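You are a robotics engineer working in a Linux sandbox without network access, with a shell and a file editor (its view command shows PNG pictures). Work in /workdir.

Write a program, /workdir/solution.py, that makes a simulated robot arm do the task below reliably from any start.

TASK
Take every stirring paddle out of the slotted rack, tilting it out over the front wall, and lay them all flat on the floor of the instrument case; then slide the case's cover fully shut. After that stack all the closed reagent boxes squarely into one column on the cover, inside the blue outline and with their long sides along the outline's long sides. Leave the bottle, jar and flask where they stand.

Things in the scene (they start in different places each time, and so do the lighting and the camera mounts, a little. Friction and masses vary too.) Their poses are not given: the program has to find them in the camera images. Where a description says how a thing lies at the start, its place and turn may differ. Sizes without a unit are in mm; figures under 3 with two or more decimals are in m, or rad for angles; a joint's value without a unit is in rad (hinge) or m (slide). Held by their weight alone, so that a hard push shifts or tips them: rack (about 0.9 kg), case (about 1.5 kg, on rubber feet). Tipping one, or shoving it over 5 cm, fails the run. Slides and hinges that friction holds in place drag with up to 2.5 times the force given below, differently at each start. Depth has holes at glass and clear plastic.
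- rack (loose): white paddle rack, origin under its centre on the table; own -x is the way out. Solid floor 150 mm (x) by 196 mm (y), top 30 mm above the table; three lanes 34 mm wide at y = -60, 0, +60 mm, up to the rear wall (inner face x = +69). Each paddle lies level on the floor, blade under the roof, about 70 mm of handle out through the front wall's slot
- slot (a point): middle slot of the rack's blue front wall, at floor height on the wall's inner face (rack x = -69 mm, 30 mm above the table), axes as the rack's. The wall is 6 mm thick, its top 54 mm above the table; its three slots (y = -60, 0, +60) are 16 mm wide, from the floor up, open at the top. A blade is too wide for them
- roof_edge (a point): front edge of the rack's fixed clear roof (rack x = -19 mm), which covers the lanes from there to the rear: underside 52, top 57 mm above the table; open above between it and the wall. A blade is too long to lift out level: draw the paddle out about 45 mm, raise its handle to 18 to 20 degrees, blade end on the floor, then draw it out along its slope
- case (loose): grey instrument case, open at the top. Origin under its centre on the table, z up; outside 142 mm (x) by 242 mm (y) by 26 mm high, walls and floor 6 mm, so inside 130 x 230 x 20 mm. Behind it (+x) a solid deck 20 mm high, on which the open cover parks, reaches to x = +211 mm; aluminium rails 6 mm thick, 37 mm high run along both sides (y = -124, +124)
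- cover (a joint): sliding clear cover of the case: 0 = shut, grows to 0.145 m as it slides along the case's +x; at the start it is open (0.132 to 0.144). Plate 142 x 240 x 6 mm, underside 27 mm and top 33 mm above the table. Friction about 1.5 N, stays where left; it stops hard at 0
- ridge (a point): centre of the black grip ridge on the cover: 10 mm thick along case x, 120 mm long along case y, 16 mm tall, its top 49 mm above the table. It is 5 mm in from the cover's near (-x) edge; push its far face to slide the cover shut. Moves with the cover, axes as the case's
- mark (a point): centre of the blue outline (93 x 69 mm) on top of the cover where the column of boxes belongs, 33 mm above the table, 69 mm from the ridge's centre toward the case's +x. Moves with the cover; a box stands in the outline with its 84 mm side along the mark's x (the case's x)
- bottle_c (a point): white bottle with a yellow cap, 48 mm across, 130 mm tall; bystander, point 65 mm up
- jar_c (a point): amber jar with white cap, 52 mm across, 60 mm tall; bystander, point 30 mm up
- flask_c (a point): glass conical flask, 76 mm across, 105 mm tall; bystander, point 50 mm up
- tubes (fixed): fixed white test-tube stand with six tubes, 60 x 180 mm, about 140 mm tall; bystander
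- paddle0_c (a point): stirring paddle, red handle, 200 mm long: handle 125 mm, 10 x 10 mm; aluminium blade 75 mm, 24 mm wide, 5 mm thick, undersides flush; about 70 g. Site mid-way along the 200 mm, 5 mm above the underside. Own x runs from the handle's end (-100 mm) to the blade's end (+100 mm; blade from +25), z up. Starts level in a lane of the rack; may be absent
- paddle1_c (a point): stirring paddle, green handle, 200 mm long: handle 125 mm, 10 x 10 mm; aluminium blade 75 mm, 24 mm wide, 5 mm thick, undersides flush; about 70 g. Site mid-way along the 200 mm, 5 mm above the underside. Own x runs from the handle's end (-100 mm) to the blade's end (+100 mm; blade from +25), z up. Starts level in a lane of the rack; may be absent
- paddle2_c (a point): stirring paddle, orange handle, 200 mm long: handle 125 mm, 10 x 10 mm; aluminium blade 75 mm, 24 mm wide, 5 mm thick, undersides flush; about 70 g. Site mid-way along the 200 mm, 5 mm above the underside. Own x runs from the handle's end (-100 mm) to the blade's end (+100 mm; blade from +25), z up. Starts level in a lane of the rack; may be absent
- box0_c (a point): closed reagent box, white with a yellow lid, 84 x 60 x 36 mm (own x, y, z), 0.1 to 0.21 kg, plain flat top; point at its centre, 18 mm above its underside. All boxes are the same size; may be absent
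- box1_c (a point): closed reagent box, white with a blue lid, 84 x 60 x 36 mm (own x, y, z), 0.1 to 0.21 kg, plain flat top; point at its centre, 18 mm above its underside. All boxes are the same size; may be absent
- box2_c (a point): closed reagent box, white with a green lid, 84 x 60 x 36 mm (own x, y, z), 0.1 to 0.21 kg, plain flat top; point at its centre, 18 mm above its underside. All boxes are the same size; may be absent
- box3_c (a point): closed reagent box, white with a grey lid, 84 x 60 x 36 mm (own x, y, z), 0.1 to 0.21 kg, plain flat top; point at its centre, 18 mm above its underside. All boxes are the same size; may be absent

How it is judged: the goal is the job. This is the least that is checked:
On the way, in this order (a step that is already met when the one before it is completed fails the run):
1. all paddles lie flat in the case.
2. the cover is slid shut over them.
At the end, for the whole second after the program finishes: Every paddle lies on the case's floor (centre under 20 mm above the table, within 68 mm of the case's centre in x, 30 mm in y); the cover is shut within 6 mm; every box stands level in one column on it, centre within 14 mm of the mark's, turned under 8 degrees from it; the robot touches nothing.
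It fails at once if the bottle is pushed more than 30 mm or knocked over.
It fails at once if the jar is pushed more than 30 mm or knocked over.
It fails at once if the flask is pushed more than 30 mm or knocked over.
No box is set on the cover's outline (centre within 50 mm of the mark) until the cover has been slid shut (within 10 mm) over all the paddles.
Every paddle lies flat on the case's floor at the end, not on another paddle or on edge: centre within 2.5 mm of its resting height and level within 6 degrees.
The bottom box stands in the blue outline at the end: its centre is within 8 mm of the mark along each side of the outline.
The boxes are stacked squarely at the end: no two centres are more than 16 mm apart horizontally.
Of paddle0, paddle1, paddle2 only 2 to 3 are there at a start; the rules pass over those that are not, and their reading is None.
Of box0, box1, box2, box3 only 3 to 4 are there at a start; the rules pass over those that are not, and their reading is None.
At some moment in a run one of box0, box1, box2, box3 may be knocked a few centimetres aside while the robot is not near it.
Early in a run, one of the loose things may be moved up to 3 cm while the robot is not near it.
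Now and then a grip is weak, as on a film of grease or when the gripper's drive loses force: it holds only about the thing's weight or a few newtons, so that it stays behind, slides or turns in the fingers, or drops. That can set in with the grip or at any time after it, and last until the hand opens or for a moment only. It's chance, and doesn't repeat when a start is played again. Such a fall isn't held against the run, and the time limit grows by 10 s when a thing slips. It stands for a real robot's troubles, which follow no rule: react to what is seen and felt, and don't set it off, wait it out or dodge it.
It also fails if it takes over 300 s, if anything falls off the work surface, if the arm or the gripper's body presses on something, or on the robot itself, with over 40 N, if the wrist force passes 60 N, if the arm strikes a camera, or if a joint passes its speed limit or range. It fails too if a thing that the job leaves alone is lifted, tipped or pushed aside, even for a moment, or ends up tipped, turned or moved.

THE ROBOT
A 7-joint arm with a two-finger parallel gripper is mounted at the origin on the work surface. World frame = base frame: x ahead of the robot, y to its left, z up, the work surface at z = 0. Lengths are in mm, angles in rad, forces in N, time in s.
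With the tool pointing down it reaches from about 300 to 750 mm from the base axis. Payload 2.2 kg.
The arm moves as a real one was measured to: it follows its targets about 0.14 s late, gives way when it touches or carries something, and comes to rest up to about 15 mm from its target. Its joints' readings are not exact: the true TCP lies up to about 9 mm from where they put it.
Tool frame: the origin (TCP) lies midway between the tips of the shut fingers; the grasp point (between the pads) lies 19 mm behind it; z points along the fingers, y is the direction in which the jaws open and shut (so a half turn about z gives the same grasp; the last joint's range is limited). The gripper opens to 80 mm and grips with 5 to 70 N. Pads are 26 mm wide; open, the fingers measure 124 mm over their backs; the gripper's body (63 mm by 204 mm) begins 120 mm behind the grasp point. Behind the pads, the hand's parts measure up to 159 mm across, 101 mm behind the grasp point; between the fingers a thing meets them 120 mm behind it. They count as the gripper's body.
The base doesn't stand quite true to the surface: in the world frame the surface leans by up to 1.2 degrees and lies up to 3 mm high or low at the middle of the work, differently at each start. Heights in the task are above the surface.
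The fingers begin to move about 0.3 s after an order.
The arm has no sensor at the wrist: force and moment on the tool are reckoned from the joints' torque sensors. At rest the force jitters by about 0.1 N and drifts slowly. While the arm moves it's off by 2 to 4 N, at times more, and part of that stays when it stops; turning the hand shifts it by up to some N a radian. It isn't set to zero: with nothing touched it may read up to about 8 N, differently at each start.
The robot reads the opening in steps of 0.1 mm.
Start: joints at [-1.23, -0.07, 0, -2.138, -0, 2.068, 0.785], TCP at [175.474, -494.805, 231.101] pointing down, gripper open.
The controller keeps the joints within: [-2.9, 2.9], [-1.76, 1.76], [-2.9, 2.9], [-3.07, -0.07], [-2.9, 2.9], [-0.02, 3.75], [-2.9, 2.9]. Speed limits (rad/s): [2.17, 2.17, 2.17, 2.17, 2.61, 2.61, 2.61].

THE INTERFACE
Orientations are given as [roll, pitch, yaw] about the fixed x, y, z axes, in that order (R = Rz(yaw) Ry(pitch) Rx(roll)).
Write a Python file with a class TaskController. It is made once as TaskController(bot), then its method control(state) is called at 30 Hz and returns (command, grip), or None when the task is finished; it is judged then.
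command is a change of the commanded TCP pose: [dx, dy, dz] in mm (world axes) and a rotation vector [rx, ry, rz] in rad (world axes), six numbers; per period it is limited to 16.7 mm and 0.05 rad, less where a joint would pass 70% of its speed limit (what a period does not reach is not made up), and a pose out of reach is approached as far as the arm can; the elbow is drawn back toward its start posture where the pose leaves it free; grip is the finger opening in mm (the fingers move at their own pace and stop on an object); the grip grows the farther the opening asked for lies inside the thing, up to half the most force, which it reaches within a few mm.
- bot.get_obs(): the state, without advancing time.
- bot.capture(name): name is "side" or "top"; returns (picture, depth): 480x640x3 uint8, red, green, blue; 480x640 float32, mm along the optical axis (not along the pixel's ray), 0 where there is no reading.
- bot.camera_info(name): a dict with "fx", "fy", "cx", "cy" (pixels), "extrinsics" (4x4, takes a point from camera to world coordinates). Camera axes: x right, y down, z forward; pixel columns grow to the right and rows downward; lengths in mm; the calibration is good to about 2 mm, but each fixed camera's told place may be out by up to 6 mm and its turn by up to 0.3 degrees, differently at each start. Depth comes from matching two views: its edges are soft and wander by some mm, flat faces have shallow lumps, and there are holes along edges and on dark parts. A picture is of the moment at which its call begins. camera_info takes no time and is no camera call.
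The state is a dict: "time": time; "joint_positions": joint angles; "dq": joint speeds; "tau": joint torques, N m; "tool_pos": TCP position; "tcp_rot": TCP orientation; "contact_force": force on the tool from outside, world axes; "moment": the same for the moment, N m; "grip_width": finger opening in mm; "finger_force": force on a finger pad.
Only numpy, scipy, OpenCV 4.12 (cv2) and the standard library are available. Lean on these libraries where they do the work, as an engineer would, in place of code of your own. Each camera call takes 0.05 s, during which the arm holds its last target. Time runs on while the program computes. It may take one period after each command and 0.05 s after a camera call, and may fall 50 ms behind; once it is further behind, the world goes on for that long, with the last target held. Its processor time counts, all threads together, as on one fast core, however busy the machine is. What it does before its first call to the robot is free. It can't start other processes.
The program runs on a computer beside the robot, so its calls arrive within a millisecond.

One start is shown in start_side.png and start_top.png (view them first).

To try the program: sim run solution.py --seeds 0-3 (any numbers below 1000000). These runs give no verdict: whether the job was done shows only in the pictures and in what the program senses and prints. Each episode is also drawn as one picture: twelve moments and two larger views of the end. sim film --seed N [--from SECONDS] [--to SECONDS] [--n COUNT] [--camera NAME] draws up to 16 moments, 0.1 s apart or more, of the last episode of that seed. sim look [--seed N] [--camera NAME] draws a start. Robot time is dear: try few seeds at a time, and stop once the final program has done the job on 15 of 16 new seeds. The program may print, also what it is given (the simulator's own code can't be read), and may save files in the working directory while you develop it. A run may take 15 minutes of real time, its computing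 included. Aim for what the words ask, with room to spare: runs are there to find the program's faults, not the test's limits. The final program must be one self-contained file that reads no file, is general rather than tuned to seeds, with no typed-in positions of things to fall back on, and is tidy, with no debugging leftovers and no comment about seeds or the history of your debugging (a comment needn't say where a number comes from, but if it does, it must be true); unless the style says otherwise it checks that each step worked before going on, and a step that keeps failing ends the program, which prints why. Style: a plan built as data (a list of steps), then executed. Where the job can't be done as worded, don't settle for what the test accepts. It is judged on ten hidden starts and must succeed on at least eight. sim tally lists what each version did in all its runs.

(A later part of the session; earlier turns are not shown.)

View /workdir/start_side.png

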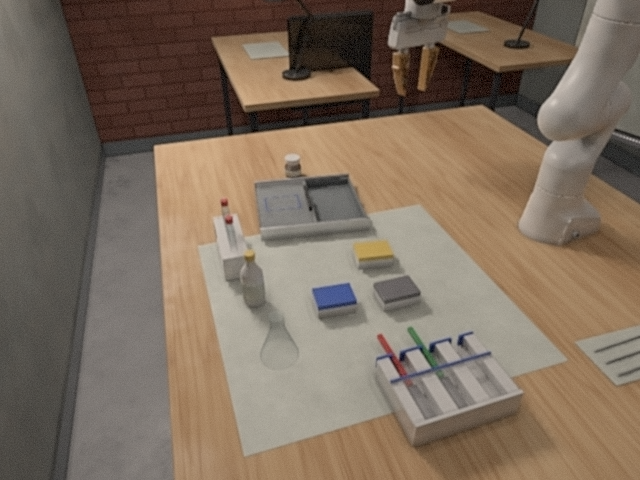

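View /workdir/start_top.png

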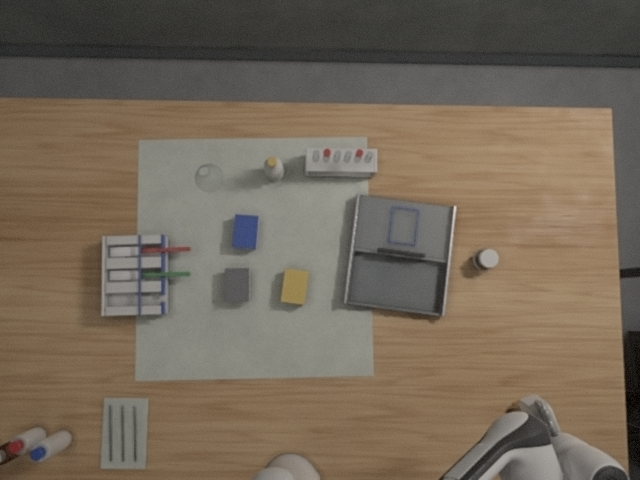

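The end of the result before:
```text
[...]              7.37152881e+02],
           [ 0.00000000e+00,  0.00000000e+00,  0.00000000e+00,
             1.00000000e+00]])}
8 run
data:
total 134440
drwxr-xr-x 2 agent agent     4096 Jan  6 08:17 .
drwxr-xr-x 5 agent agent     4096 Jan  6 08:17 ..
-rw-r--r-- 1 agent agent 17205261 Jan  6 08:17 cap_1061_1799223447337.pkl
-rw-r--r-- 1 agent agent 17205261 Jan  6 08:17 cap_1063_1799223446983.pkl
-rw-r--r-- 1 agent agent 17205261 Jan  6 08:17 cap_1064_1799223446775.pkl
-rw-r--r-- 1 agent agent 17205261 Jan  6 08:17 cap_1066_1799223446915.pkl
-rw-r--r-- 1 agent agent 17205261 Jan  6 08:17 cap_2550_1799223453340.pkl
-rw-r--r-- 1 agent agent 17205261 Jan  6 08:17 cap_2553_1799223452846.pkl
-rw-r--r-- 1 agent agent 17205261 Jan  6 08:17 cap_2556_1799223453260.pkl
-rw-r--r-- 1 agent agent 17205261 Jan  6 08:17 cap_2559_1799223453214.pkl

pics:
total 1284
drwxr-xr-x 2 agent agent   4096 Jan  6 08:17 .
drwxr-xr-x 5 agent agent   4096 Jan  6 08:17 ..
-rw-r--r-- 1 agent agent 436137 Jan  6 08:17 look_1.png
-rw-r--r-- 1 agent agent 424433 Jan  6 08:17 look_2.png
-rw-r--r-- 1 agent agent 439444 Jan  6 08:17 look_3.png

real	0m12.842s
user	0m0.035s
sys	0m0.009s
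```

```bash
cd /workdir; cat > dev/v1.py <<'E'
import pickle,glob,numpy as np,cv2
from scipy.spatial.transform import Rotation as Rot
key={430.3:0,437.9:1,418.2:2,406.0:3,431.6:4,422.8:5,471.4:6,394.7:7}
import os
for f in glob.glob('data/cap_*'):
    d=pickle.load(open(f,'rb')); os.rename(f,'data/s%d.pkl'%key[round(d['top_i']['extrinsics'][0,3],1)])
def cloud(dep,i):
    v,u=np.mgrid[:480,:640]
    P=np.stack([(u-i['cx'])/i['fx']*dep,(v-i['cy'])/i['fy']*dep,dep],-1)
    E=i['extrinsics']; return P@E[:3,:3].T+E[:3,3]
T=[];
for s in range(8):
    d=pickle.load(open(f'data/s{s}.pkl','rb'))
    im=np.mean([a for a,b in d['top']],0).astype(np.uint8)
    T.append(im[110:400,60:560,::-1])
    for c in('top','side'):
        D=np.array([b for a,b in d[c]]); ok=(D>0).all(0)
        W=cloud(D.mean(0),d[c+'_i'])
        m=ok&(abs(W[...,2])<20)&(W[...,0]>200)&(W[...,0]<850)&(abs(W[...,1])<600)
        P=W[m]
        for k in range(5):
            A=np.c_[P[:,0]-500,P[:,1],np.ones(len(P))]; co=np.linalg.lstsq(A,P[:,2],rcond=None)[0]; r=P[:,2]-A@co; P=P[abs(r)<2.5*r.std()]
        print(s,c,'plane',np.degrees(co[:2]).round(2),co[2].round(1),'res',r.std().round(2),'temporal',np.median(D.std(0)[m]).round(2),'rgbnoise',np.array([a for a,b in d[c]]).std(0)[m].mean().round(2))
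        if s==0:
            H=W[...,2]-(co[0]*(W[...,0]-500)+co[1]*W[...,1]+co[2])
            h=cv2.applyColorMap(np.clip((H+10)/80*255,0,255).astype(np.uint8),cv2.COLORMAP_TURBO);h[~ok]=0
            im=np.mean([a for a,b in d[c]],0).astype(np.uint8)[...,::-1]
            sl=np.s_[130:340,80:520] if c=='top' else np.s_[150:460,180:560]
            o=np.vstack([im[sl],h[sl]]) if c=='top' else np.hstack([im[sl],h[sl]])
            cv2.imwrite(f'pics/d_{c}.png',cv2.resize(o,None,fx=3 if c=='top' else 2.4,fy=3 if c=='top' else 2.4,interpolation=cv2.INTER_CUBIC))
cv2.imwrite('pics/all.png',np.vstack([np.hstack(T[i:i+2]) for i in range(0,8,2)]))
E
python3 dev/v1.py
```

View /workdir/pics/d_top.png

View /workdir/pics/d_side.png

View /workdir/pics/all.png

```text
0 top plane [-0.06  0.72] 1.9 res 2.63 temporal 2.84 rgbnoise 1.35
0 side plane [-0.25  0.75] -0.4 res 1.39 temporal 1.7 rgbnoise 1.59
1 top plane [-1.1   0.19] -1.6 res 2.82 temporal 2.93 rgbnoise 1.34
1 side plane [-1.14 -0.13] 0.7 res 1.45 temporal 1.68 rgbnoise 1.55
2 top plane [0.37 0.86] 2.7 res 2.85 temporal 2.91 rgbnoise 1.5
2 side plane [0.51 0.91] -5.4 res 1.53 temporal 1.69 rgbnoise 1.6
3 top plane [1.05 0.15] -5.8 res 2.83 temporal 2.93 rgbnoise 1.46
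3 side plane [1.2  0.02] -0.9 res 1.46 temporal 1.68 rgbnoise 1.55
4 top plane [-0.75 -0.23] 1.8 res 2.78 temporal 2.94 rgbnoise 1.4
4 side plane [-0.82 -0.03] -0.3 res 1.54 temporal 1.72 rgbnoise 1.84
5 top plane [-0.05  1.  ] -3.6 res 2.74 temporal 2.89 rgbnoise 1.45
5 side plane [0.01 1.11] -1.2 res 1.5 temporal 1.71 rgbnoise 1.43
6 top plane [-0.74 -0.04] 1.6 res 2.67 temporal 2.9 rgbnoise 1.42
6 side plane [-0.56  0.15] 1.1 res 1.47 temporal 1.74 rgbnoise 1.68
7 top plane [0.72 0.83] 3.8 res 2.74 temporal 2.87 rgbnoise 1.46
7 side plane [0.53 0.94] -0.4 res 1.4 temporal 1.66 rgbnoise 1.77
```

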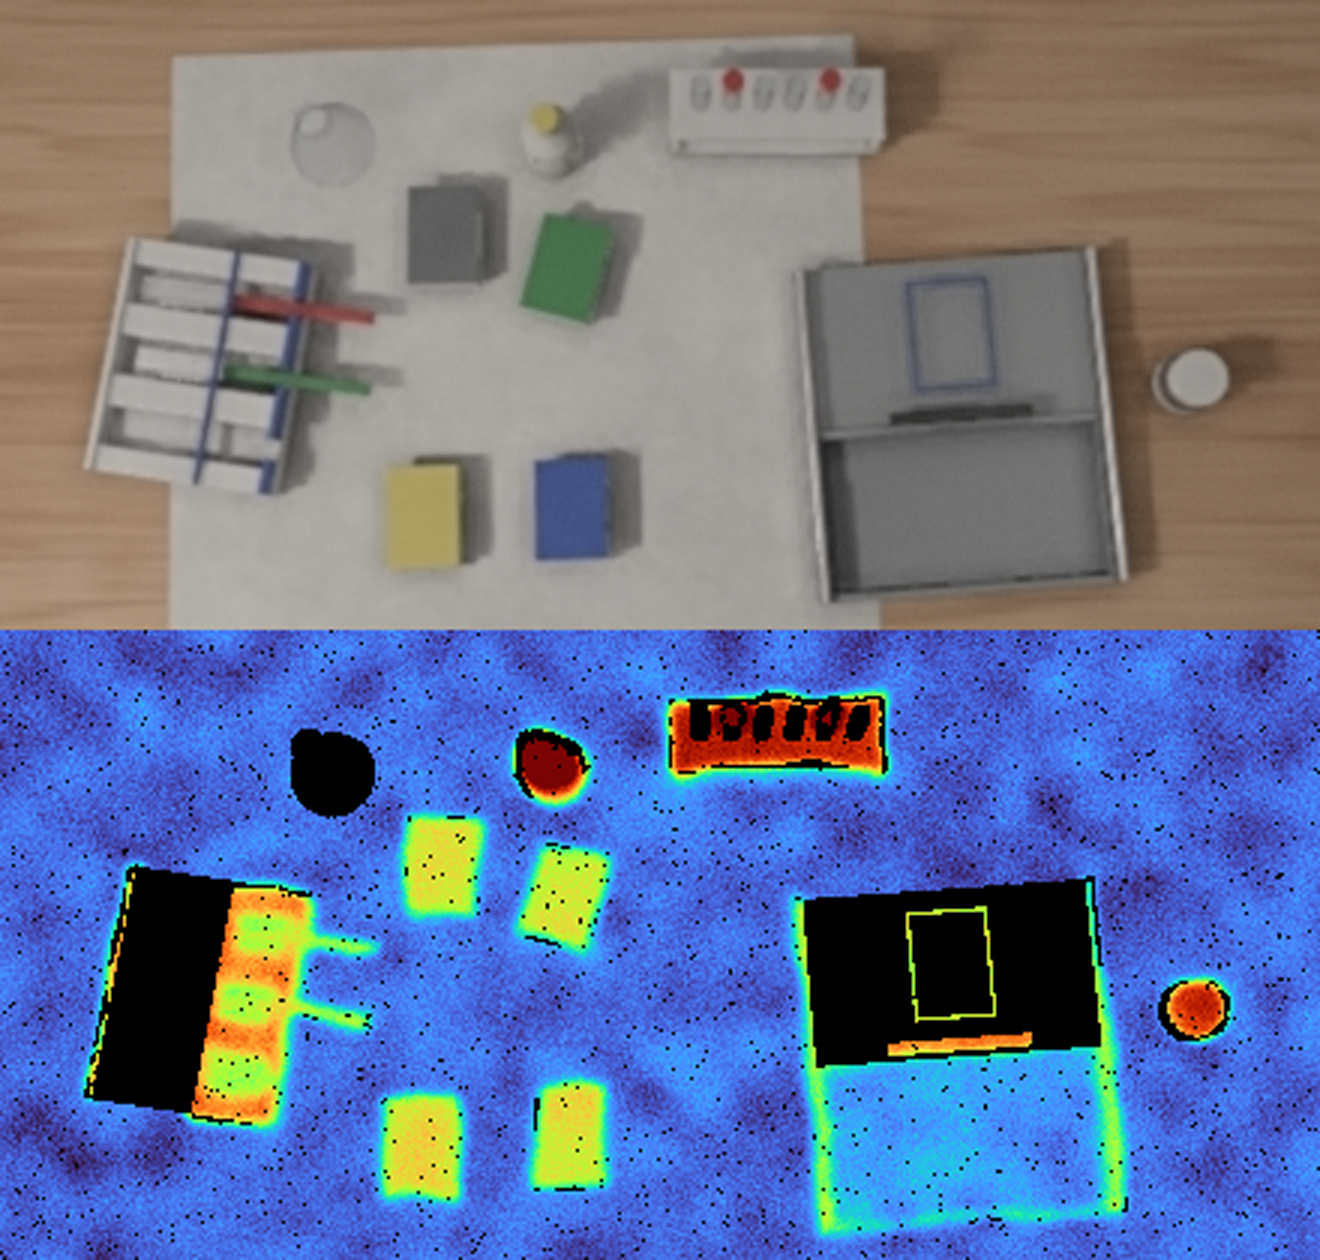

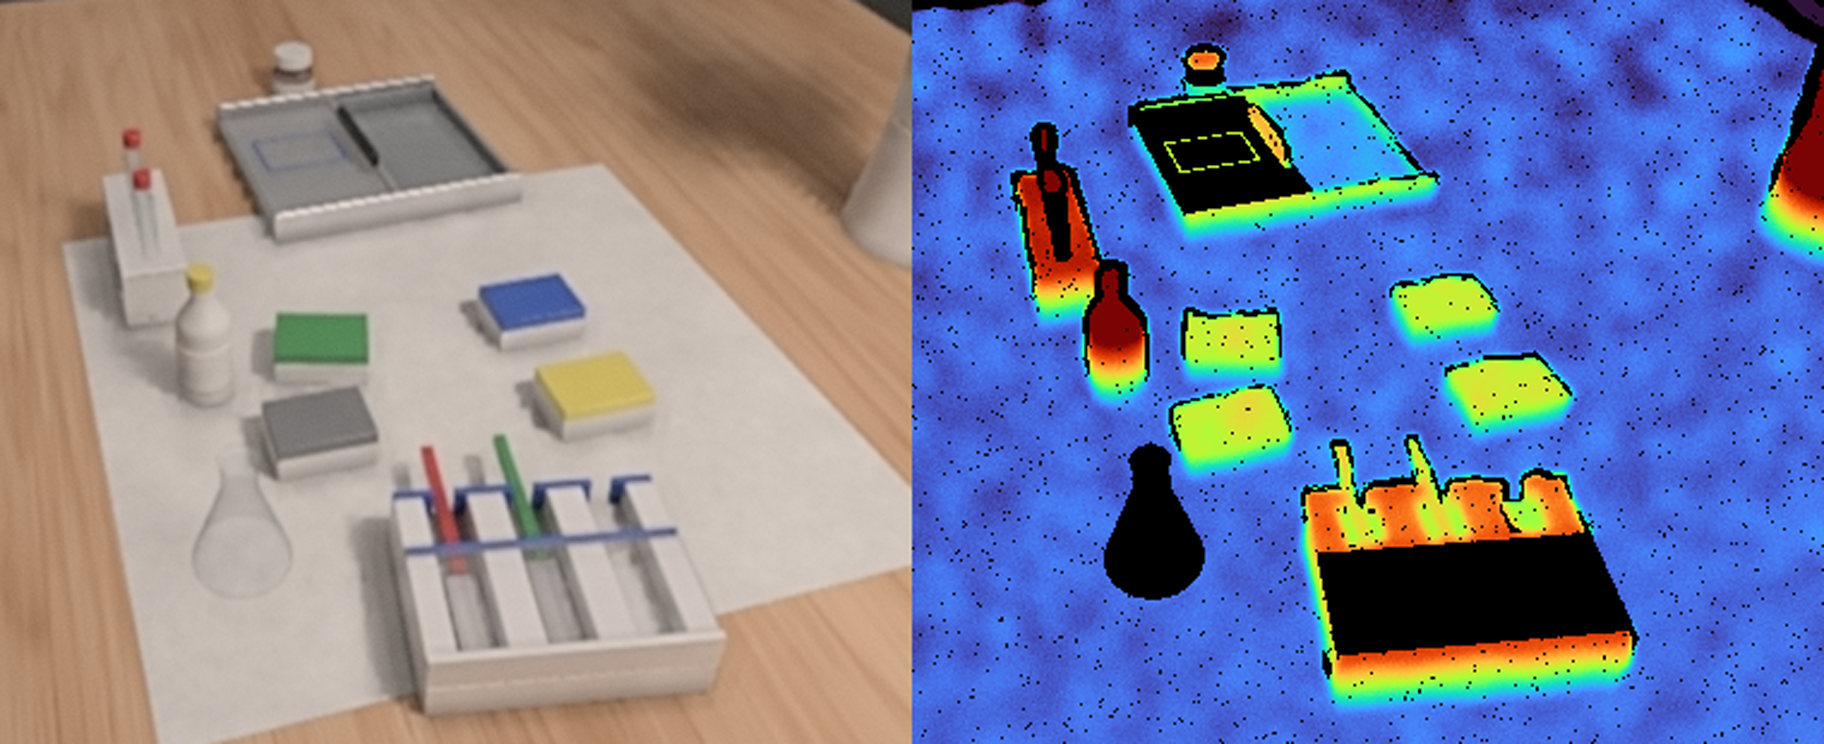

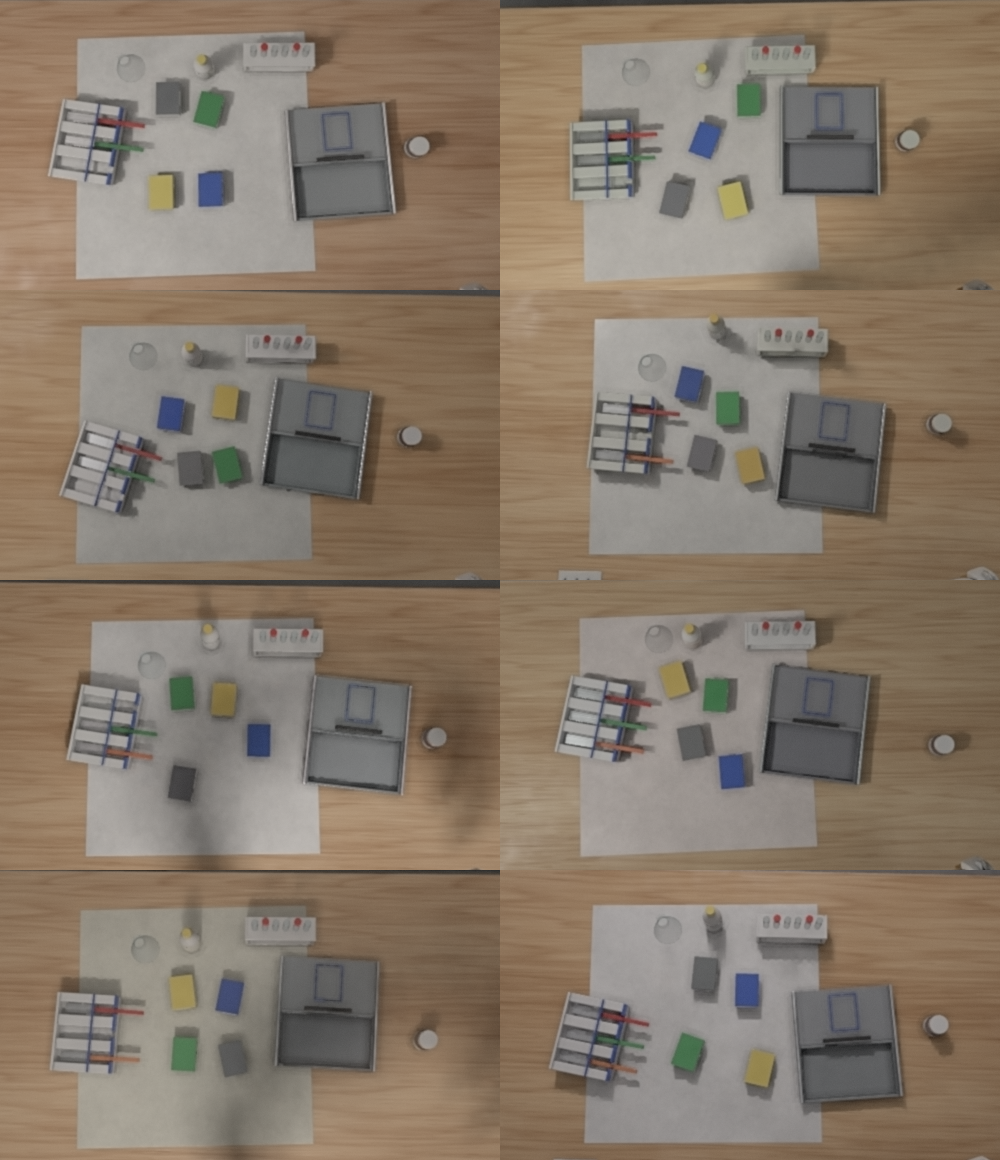

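```bash
cd /workdir; cat > dev/exp1.py <<'E'
import numpy as np, pickle, time, os
from scipy.spatial.transform import Rotation as Rot
def ori(yaw,tilt=0,roll=0): return Rot.from_euler('z',yaw)*Rot.from_euler('y',tilt)*Rot.from_euler('x',np.pi+roll)
class TaskController:
    def __init__(s, bot):
        s.bot=bot; s.g=s.run(); s.log=[]; s.shots=[]; s.grip=80
    def control(s, st):
        s.st=st
        try: return next(s.g)
        except StopIteration: return None
    def step(s,p,R):
        c=np.r_[p-s.p,(R*s.R.inv()).as_rotvec()]; s.p=p; s.R=R
        s.log.append((s.st,p,R.as_rotvec(),s.grip)); yield c,s.grip
    def move(s,p,R,T,w=1.0):
        p0,R0=s.p,s.R; rv=(R*R0.inv()).as_rotvec(); n=int(T*30); p=np.array(p,float)
        for k in range(1,n+1):
            u=k/n; u=u**3*(10-15*u+6*u*u) if T<3.9 else u
            yield from s.step(p0+(p-p0)*u,Rot.from_rotvec(rv*u)*R0)
        for k in range(int(w*30)): yield from s.step(s.p,s.R)
    def shot(s):
        s.shots.append(dict(st=s.bot.get_obs(),top=s.bot.capture('top'),side=s.bot.capture('side')))
    def run(s):
        s.p=s.st['tool_pos'].copy(); s.R=Rot.from_euler('xyz',s.st['tcp_rot'])
        s.shot()
        s.grip=0
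        yield from s.move([450,-250,200],ori(0),2.2); s.shot()
        yield from s.move([450,-250,80],ori(1.57),2.0); s.shot()
        yield from s.move([500,0,90],ori(0),2.0); s.shot()
        yield from s.move([500,0,90],ori(0,-0.7),1.5); s.shot()
        yield from s.move([520,250,90],ori(1.57),2.0); s.shot()
        s.grip=30
        yield from s.move([520,250,70],ori(1.57),1.0); s.shot()
        yield from s.move([520,200,90],ori(1.57,0.35),4.0); s.shot()
        yield from s.move([525,200,90],ori(1.57,0.35),.5)
        yield from s.move([520,200,90],ori(1.57,0.35),.5)
        yield from s.move([520,200,85],ori(1.57,0.35),.5)
        s.grip=0
        yield from s.move([520,250,100],ori(1.57,-0.7),2.0); s.shot()
        yield from s.move([650,450,350],ori(1.57),2.0); s.shot()
        s.grip=80
        yield from s.move([650,450,350],ori(1.57),.5); s.shot()
        yield from s.move([650,450,350],ori(0),1.5); s.shot()
        pickle.dump(dict(log=s.log,shots=s.shots,top_i=s.bot.camera_info('top'),side_i=s.bot.camera_info('side')),open('/workdir/data/e1.pkl','wb'))
E
time sim run dev/exp1.py --seeds 0
cat > dev/v2.py <<'E'
import pickle,numpy as np,cv2
from scipy.spatial.transform import Rotation as Rot
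d=pickle.load(open('data/e1.pkl','rb'))
np.set_printoptions(precision=1,suppress=True,linewidth=200)
for k,(st,p,rv,g) in enumerate(d['log']):
    if k%10==0: print('%5.2f'%st['time'],p,st['tool_pos']-p,np.degrees((Rot.from_euler('xyz',st['tcp_rot'])*Rot.from_rotvec(rv).inv()).as_rotvec()),st['contact_force'],g,st['grip_width'])
for c in('top','side'):
    i=d[c+'_i'];E=np.linalg.inv(i['extrinsics']);T=[]
    for s in d['shots']:
        P=E[:3,:3]@s['st']['tool_pos']+E[:3,3];u=i['fx']*P[0]/P[2]+i['cx'];v=i['fy']*P[1]/P[2]+i['cy']
        im=cv2.getRectSubPix(s[c][0],(130,130),(u,v-(40 if c=='side' else 0)))[...,::-1]
        im=cv2.resize(im,None,fx=3,fy=3,interpolation=cv2.INTER_CUBIC); cv2.circle(im,(195,195+(120 if c=='side' else 0)),2,(0,0,255),-1);T.append(im)
    cv2.imwrite(f'pics/e_{c}.png',np.vstack([np.hstack(T[i:i+4]) for i in (0,4,8)]))
E
python3 dev/v2.py
```

View /workdir/pics/e_side.png

View /workdir/pics/e_top.png

```text
seed 0: ran (38.78 s, 0.07 s of it while the program computed)
  peaks (forces smoothed over 0.04 s; joint_speed as a share of its limit): {'wrist_N': 1.45, 'joint_speed': 0.71}
seed 0 drawn, picture: /workdir/pics/film_9_0.png
1 run
 0.00 [ 175.5 -494.7  231.3] [-0. -0.  0.] [-0. -0. -0.] [ 1.6  1.  -1.5] 0 80.497
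 0.43 [ 185.2 -486.1  230.2] [-8.5 -8.   0.9] [ 0.   0.  -2.3] [ 0.5  0.1 -2.1] 0 79.386
 0.77 [ 227.1 -448.7  225.4] [-24.7 -27.7  -1.3] [ 0.7  0.5 -7.2] [-1.8  1.7 -0.7] 0 48.177
 1.10 [ 297.2 -386.2  217.4] [-34.3 -40.2  -0.6] [  0.6   1.1 -10.4] [-2.6  1.1 -2.6] 0 14.847000000000001
 1.43 [ 372.7 -318.9  208.8] [-32.8 -36.2   0.6] [  0.2   1.1 -10.4] [-5.5  0.  -1.8] 0 0.505
 1.77 [ 427.8 -269.8  202.5] [-26.3 -19.9   4.3] [-0.6  0.7 -7.3] [-6.7 -1.  -3.3] 0 0.505
 2.10 [ 448.9 -250.9  200.1] [-14.8  -1.7  -0. ] [-0.5  0.5 -2.9] [-9.1 -2.4 -3.5] 0 0.505
 2.43 [ 450. -250.  200.] [-6.2  4.  -1.6] [-0.2  0.4 -0.9] [-9.3 -2.8 -3.2] 0 0.505
 2.77 [ 450. -250.  200.] [-6.3  3.2 -1.4] [-0.1  0.3 -0.8] [-8.  -3.  -3.4] 0 0.505
 3.10 [ 450. -250.  200.] [-6.   3.7 -1.2] [-0.   0.2 -0.8] [-6.9 -2.7 -3.3] 0 0.505
 3.53 [ 450.  -250.   199.4] [-5.8  4.1 -0.6] [ 0.1  0.2 -1.2] [-8.2 -2.6 -2.6] 0 0.505
 3.87 [ 450.  -250.   187.6] [-4.6  4.1  8.6] [ 0.2  0.1 -6.6] [-9.9 -3.5 -2.1] 0 0.505
 4.20 [ 450.  -250.   158.4] [-0.1  2.5 19.7] [  0.5  -0.  -13.2] [-9.4 -4.9 -0.9] 0 0.505
 4.53 [ 450.  -250.   121.6] [ 0.5  2.8 20.6] [  0.8  -0.1 -15.4] [-9.2 -9.2 -1.7] 0 0.505
 4.87 [ 450.  -250.    92.4] [ 0.3  2.9 14.5] [  0.8  -0.  -11.6] [ -8.8 -13.6  -2.8] 0 0.505
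 5.20 [ 450.  -250.    80.6] [0.4 2.9 4.8] [ 0.8  0.1 -4.7] [ -6.7 -14.8  -2. ] 0 0.505
 5.53 [ 450. -250.   80.] [0.9 3.  1.2] [ 0.8  0.1 -1.3] [ -5.2 -15.7  -2.5] 0 0.505
 5.87 [ 450. -250.   80.] [0.9 3.  1.2] [ 0.7  0.1 -1. ] [ -5.2 -15.   -2.4] 0 0.505
 6.20 [ 450. -250.   80.] [0.8 2.8 1.1] [ 0.7  0.1 -1. ] [ -4.8 -14.8  -2.9] 0 0.505
 6.63 [ 450.3 -248.7   80.1] [0.5 1.3 1. ] [ 0.6  0.2 -0.5] [ -4.9 -14.6  -2.6] 0 0.505
 6.97 [ 455.2 -224.1   81. ] [ -2.5 -17.4  -0.8] [0.6 0.2 6.2] [ -6.8 -15.8  -2.6] 0 0.505
 7.30 [ 467.3 -163.3   83.5] [ -1.7 -36.6  -8.3] [ 0.8  0.5 12.8] [ -7.1 -16.3  -3.4] 0 0.505
 7.63 [482.7 -86.7  86.5] [ -0.4 -38.8  -9. ] [ 0.9  0.6 15.7] [-10.2  -9.1  -2.6] 0 0.505
 7.97 [494.8 -25.9  89. ] [ -0.1 -27.6  -7.8] [ 0.8  0.4 12.5] [-9.2 -6.7 -1.6] 0 0.505
 8.30 [499.7  -1.3  89.9] [-2.2 -8.3 -8.7] [0.8 0.5 5.7] [-9.3 -3.4 -1.6] 0 0.505
 8.63 [500.   0.  90.] [-1.6 -1.5 -8.3] [0.8 0.5 2.3] [-8.8 -3.5 -2.7] 0 0.505
 8.97 [500.   0.  90.] [-1.6 -3.4 -8.3] [0.7 0.5 2.1] [-8.8 -2.9 -2.2] 0 0.505
 9.30 [500.   0.  90.] [-1.6 -3.4 -8.4] [0.6 0.5 2.1] [-9.  -3.2 -1.7] 0 0.505
 9.73 [500.   0.  90.] [-1.5 -3.7 -8.4] [0.5 0.9 2.1] [-8.8 -3.7 -2.3] 0 0.505
10.07 [500.   0.  90.] [ 9.5 -4.5 -7.4] [0.2 5.7 2.1] [-7.5 -2.7 -2.5] 0 0.505
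10.40 [500.   0.  90.] [16.6 -4.6 -9.3] [-0.5  8.6  1.5] [-7.  -1.8 -4.1] 0 0.505
10.73 [500.   0.  90.] [ 5.7 -7.  -8.5] [-1.2  9.1  1.1] [-8.1 -2.8 -6.2] 0 0.505
11.07 [500.   0.  90.] [ 0.3 -6.4  0.8] [-1.3  5.1  1.3] [-7.5 -3.3 -7.3] 0 0.505
11.40 [500.   0.  90.] [-0.4 -6.6  0.3] [-1.4  4.5  1.3] [-8.3 -3.6 -8.1] 0 0.505
11.73 [500.   0.  90.] [-0.4 -6.6  0.3] [-1.4  4.5  1.3] [-8.1 -3.4 -8.4] 0 0.505
12.07 [500.   0.  90.] [-0.4 -6.6  0.3] [-1.4  4.5  1.3] [-8.  -3.5 -8.4] 0 0.505
12.50 [500.7   8.9  90. ] [ -1.1 -13.7   0.3] [-0.5  3.4 -1.3] [-4.9 -3.3 -6.9] 0 0.505
12.83 [504.2  52.5  90. ] [ -7.3 -31.   -9.4] [ 1.7  1.2 -8.3] [-7.4 -6.2 -6.2] 0 0.505
13.17 [510. 125.  90.] [ -4.3 -83.1  -5.7] [  6.5  -6.3 -25.1] [-9.6 -6.  -6.3] 0 0.505
13.50 [515.8 197.5  90. ] [  -7.  -132.2   -3.7] [ 10.7 -13.6 -41.7] [-8.4 -7.1 -5. ] 0 0.505
13.83 [519.3 241.1  90. ] [ -12.8 -110.1    2.1] [ 11.6 -11.6 -38.2] [ -9.4 -10.1  -4.5] 0 0.505
14.17 [520. 250.  90.] [ -9.3 -89.    6.7] [  9.4 -10.9 -31.9] [ -8.  -11.1  -3.1] 0 0.505
14.50 [520. 250.  90.] [ -9.  -91.3   2.3] [  8.6 -10.7 -31.5] [ -8.3 -11.6  -3.4] 0 0.505
14.83 [520. 250.  90.] [ -8.4 -92.5   0.8] [  8.4 -10.7 -31.1] [ -8.1 -11.8  -4.3] 0 0.505
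15.17 [520. 250.  90.] [ -7.9 -93.4  -0.3] [  8.2 -10.7 -30.6] [ -9.8 -12.   -3.7] 0 0.505
15.60 [520.  250.   85.8] [ -7.9 -93.4   2.9] [  8.1 -10.6 -30.3] [ -8.3 -12.8  -4.3] 30 0.505
15.93 [520.  250.   74.2] [ -8.9 -93.4  11.4] [  8.  -10.3 -30.4] [-8.3 -9.1 -4.5] 30 28.078000000000003
16.27 [520. 250.  70.] [ -8.6 -94.7   5.6] [  7.5 -10.5 -30.4] [ -8.5 -11.2  -2.6] 30 29.997
16.60 [520. 250.  70.] [ -8.7 -94.7   3. ] [  7.5 -10.4 -30.5] [ -8.2 -10.8  -3.9] 30 29.997
16.93 [520. 250.  70.] [ -8.8 -94.1   2.3] [  7.7 -10.3 -30.5] [ -7.8 -11.8  -4.7] 30 29.997
17.27 [520. 250.  70.] [ -8.9 -93.5   1.8] [  7.9 -10.2 -30.6] [ -8.1 -12.1  -4.3] 30 29.997
17.70 [520.  245.8  71.7] [ -8.2 -92.   -0.4] [  8.7 -11.  -29.9] [ -9.5 -10.8  -5.3] 30 29.997
18.03 [520.  241.7  73.3] [ -7.  -91.5  -2. ] [  8.9 -12.2 -29.5] [ -6.7 -11.1  -2.5] 30 29.997
18.37 [520.  237.5  75. ] [ -6.2 -91.1  -3.2] [  8.9 -13.1 -29.2] [ -8.6 -13.3  -4.1] 30 29.997
18.70 [520.  233.3  76.7] [ -5.8 -90.7  -4.2] [  9.  -13.9 -28.8] [ -8.7 -11.3  -4.6] 30 29.997
19.03 [520.  229.2  78.3] [ -5.5 -90.4  -5.1] [  9.  -14.6 -28.3] [ -6.9 -12.3  -4. ] 30 29.997
19.37 [520. 225.  80.] [ -5.4 -90.   -5.8] [  9.  -15.3 -27.9] [ -9.8 -12.4  -5.6] 30 29.997
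19.70 [520.  220.8  81.7] [ -5.3 -89.7  -6.3] [  9.1 -16.1 -27.4] [ -7.9 -11.2  -2. ] 30 29.997
20.03 [520.  216.7  83.3] [ -5.3 -89.4  -6.7] [  9.1 -16.8 -27. ] [ -8.3 -10.5  -2.8] 30 29.997
20.37 [520.  212.5  85. ] [ -5.3 -89.2  -7. ] [  9.1 -17.5 -26.5] [ -8.8 -13.5  -3. ] 30 29.997
20.70 [520.  208.3  86.7] [ -5.5 -89.   -7.1] [  9.2 -18.2 -25.9] [ -7.  -11.2  -3.9] 30 29.997
21.03 [520.  204.2  88.3] [ -5.7 -88.9  -7.1] [  9.2 -18.9 -25.4] [ -8.  -11.1  -3.3] 30 29.997
21.37 [520. 200.  90.] [ -6.  -88.8  -6.9] [  9.2 -19.5 -24.8] [ -8.7 -10.9  -1. ] 30 29.997
21.70 [520. 200.  90.] [ -6.  -90.4  -5.9] [  8.5 -19.7 -24.7] [ -7.8 -10.6  -4.6] 30 29.997
22.03 [520. 200.  90.] [ -5.9 -90.7  -5.9] [  8.5 -19.7 -24.7] [ -7.7 -10.2  -3.8] 30 29.997
22.37 [520. 200.  90.] [ -6.  -90.6  -5.9] [  8.5 -19.7 -24.7] [ -7.7 -10.1  -3.8] 30 29.997
22.80 [524. 200.  90.] [ -9.2 -90.7  -5.4] [  8.5 -19.7 -24.7] [-7.1 -9.5 -3.8] 30 29.997
23.13 [525. 200.  90.] [ -7.3 -91.2  -3. ] [  8.5 -19.9 -24.9] [ -8.  -13.6  -2.4] 30 29.997
23.47 [525. 200.  90.] [ -7.3 -91.1  -3. ] [  8.6 -19.9 -24.9] [ -8.5 -12.9  -2.7] 30 29.997
23.80 [525. 200.  90.] [ -7.4 -91.   -3. ] [  8.6 -19.9 -24.9] [ -8.5 -13.4  -2.9] 30 29.997
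24.13 [524. 200.  90.] [ -6.4 -91.   -3.1] [  8.6 -19.9 -24.9] [ -8.2 -13.3  -3.4] 30 29.997
24.47 [520. 200.  90.] [ -3.1 -90.5  -3.2] [  8.5 -19.8 -24.7] [ -8.6 -14.   -2.4] 30 29.997
24.80 [520. 200.  90.] [ -3.3 -90.2  -3.3] [  8.4 -19.8 -24.7] [ -9.  -11.9  -2. ] 30 29.997
25.13 [520. 200.  90.] [ -3.3 -90.3  -3.3] [  8.4 -19.8 -24.7] [ -8.9 -12.3  -2.4] 30 29.997
25.47 [520. 200.  90.] [ -3.3 -90.2  -3.3] [  8.4 -19.8 -24.7] [ -9.  -12.3  -2.4] 30 29.997
25.80 [520. 200.  86.] [ -3.2 -90.4   0.7] [  8.4 -19.9 -24.7] [ -9.1 -12.2  -1.5] 30 29.997
26.13 [520. 200.  85.] [ -2.8 -91.    1.9] [  8.3 -20.  -24.7] [ -8.6 -12.3  -0.7] 30 29.997
26.47 [520. 200.  85.] [ -2.7 -91.    1.9] [  8.3 -20.  -24.7] [ -8.6 -12.5  -0.9] 30 29.997
26.80 [520. 200.  85.] [ -2.7 -90.9   1.9] [  8.3 -20.  -24.7] [ -8.8 -12.7  -1. ] 30 29.997
27.13 [520.  200.3  85.1] [ -2.7 -91.2   1.8] [  8.  -20.  -24.8] [ -8.8 -12.8  -1.1] 0 29.997
27.47 [520.  205.2  86.6] [ -0.3 -96.   -0.3] [  3.5 -18.8 -26.6] [ -9.8 -11.8  -1.7] 0 17.573999999999998
27.80 [520.  217.3  90.2] [  2.8 -96.   -8.6] [ -0.3 -11.6 -30.5] [ -9.9 -12.4  -3. ] 0 0.505
28.13 [520.  232.7  94.8] [   1.5 -103.2   -8.1] [ -4.9  -2.6 -32.7] [ -8.7 -10.2  -4.7] 0 0.505
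28.47 [520.  244.8  98.4] [  -8.6 -105.7  -11.2] [ -5.5   5.6 -32.4] [ -7.6 -10.2  -6.4] 0 0.505
28.80 [520.  249.7  99.9] [ -11.9 -104.    -1.4] [ -1.2   9.7 -31.4] [-8.6 -8.5 -6.5] 0 0.505
29.13 [520. 250. 100.] [ -11.4 -102.3   -0.8] [  0.6  10.4 -31.2] [ -8.4 -10.5  -5.7] 0 0.505
29.47 [520. 250. 100.] [ -11.  -101.4   -0.6] [  0.6  10.4 -31.1] [ -8.2 -10.2  -6.6] 0 0.505
29.80 [520. 250. 100.] [ -11.  -101.4   -0.6] [  0.7  10.4 -31.1] [-8.4 -9.8 -6.8] 0 0.505
30.23 [520.7 251.  101.3] [ -11.7 -102.3   -1.7] [  0.9  10.3 -31.2] [-8.3 -9.6 -6.6] 0 0.505
30.57 [533.5 270.7 125.9] [ -17.7 -114.4  -20.5] [  4.4   8.6 -31. ] [ -8.9 -10.9  -7.3] 0 0.505
30.90 [565.1 319.3 186.7] [ -23.3 -133.1  -45.9] [  6.4   4.8 -31.5] [-7.7 -9.9 -6.9] 0 0.505
31.23 [604.9 380.7 263.3] [ -31.1 -131.3  -41.8] [  7.4  -2.9 -31.5] [ -8.4 -10.5  -6.2] 0 0.505
31.57 [636.5 429.3 324.1] [ -37.4 -126.   -21.6] [  6.6  -8.8 -30.3] [ -8.  -10.6  -4.4] 0 0.505
31.90 [649.3 449.  348.7] [ -22.7 -108.6   -9.2] [  4.  -11.1 -29.3] [ -6.8 -12.3  -2.8] 0 0.505
32.23 [650. 450. 350.] [ -9.2 -99.5  -5. ] [  2.7 -11.4 -29.3] [ -9.3 -11.3  -4.2] 0 0.505
32.57 [650. 450. 350.] [  -6.8 -101.    -3.6] [  2.5 -11.7 -29.5] [ -8.5 -12.1  -4.6] 0 0.505
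32.90 [650. 450. 350.] [  -6.3 -101.9   -3.4] [  2.2 -11.9 -29.5] [-10.5 -12.1  -2.8] 0 0.505
33.33 [650. 450. 350.] [  -5.7 -102.9   -3.3] [  2.  -12.2 -29.6] [ -8.6 -11.1  -2.6] 80 0.505
33.67 [650. 450. 350.] [  -5.2 -103.7   -3.2] [  1.8 -12.3 -29.6] [ -8.7 -11.1  -4. ] 80 12.928
34.00 [650. 450. 350.] [  -4.9 -104.4   -3.1] [  1.6 -12.5 -29.7] [ -8.7 -11.9  -3.7] 80 46.157000000000004
34.33 [650. 450. 350.] [  -4.6 -105.    -3. ] [  1.5 -12.6 -29.7] [ -8.4 -11.6  -3.6] 80 78.07300000000001
34.67 [650. 450. 350.] [  -4.6 -105.    -3. ] [  1.5 -12.7 -29.8] [ -8.  -11.4  -2.7] 80 79.992
35.10 [650. 450. 350.] [  -4.8 -105.8   -2.7] [  0.6 -12.6 -24. ] [ -6.9 -11.1  -4. ] 80 79.992
35.43 [650. 450. 350.] [ -11.8 -107.    -2.3] [ -3.7 -10.8 -12.6] [-9.7 -9.  -4.9] 80 79.992
35.77 [650. 450. 350.] [ -13.3 -110.6    0.4] [-9.7 -6.8 -2.6] [-9.8 -6.7 -4.1] 80 79.992
36.10 [650. 450. 350.] [ -13.9 -114.5  -10.7] [-11.3  -4.2  -5.6] [-7.4 -2.2 -3.5] 80 79.992
36.43 [650. 450. 350.] [ -17.3 -114.5  -11.6] [-11.6  -4.4 -11.9] [-9.  -1.7 -4.7] 80 79.992
36.77 [650. 450. 350.] [ -17.  -115.2  -10.5] [-11.5  -4.5 -12.3] [-8.6 -1.1 -4. ] 80 79.992
37.10 [650. 450. 350.] [ -17.  -115.1  -10.5] [-11.5  -4.5 -12.3] [-8.1 -1.1 -3.9] 80 79.992

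real	0m32.502s
user	0m0.035s
sys	0m0.004s
```

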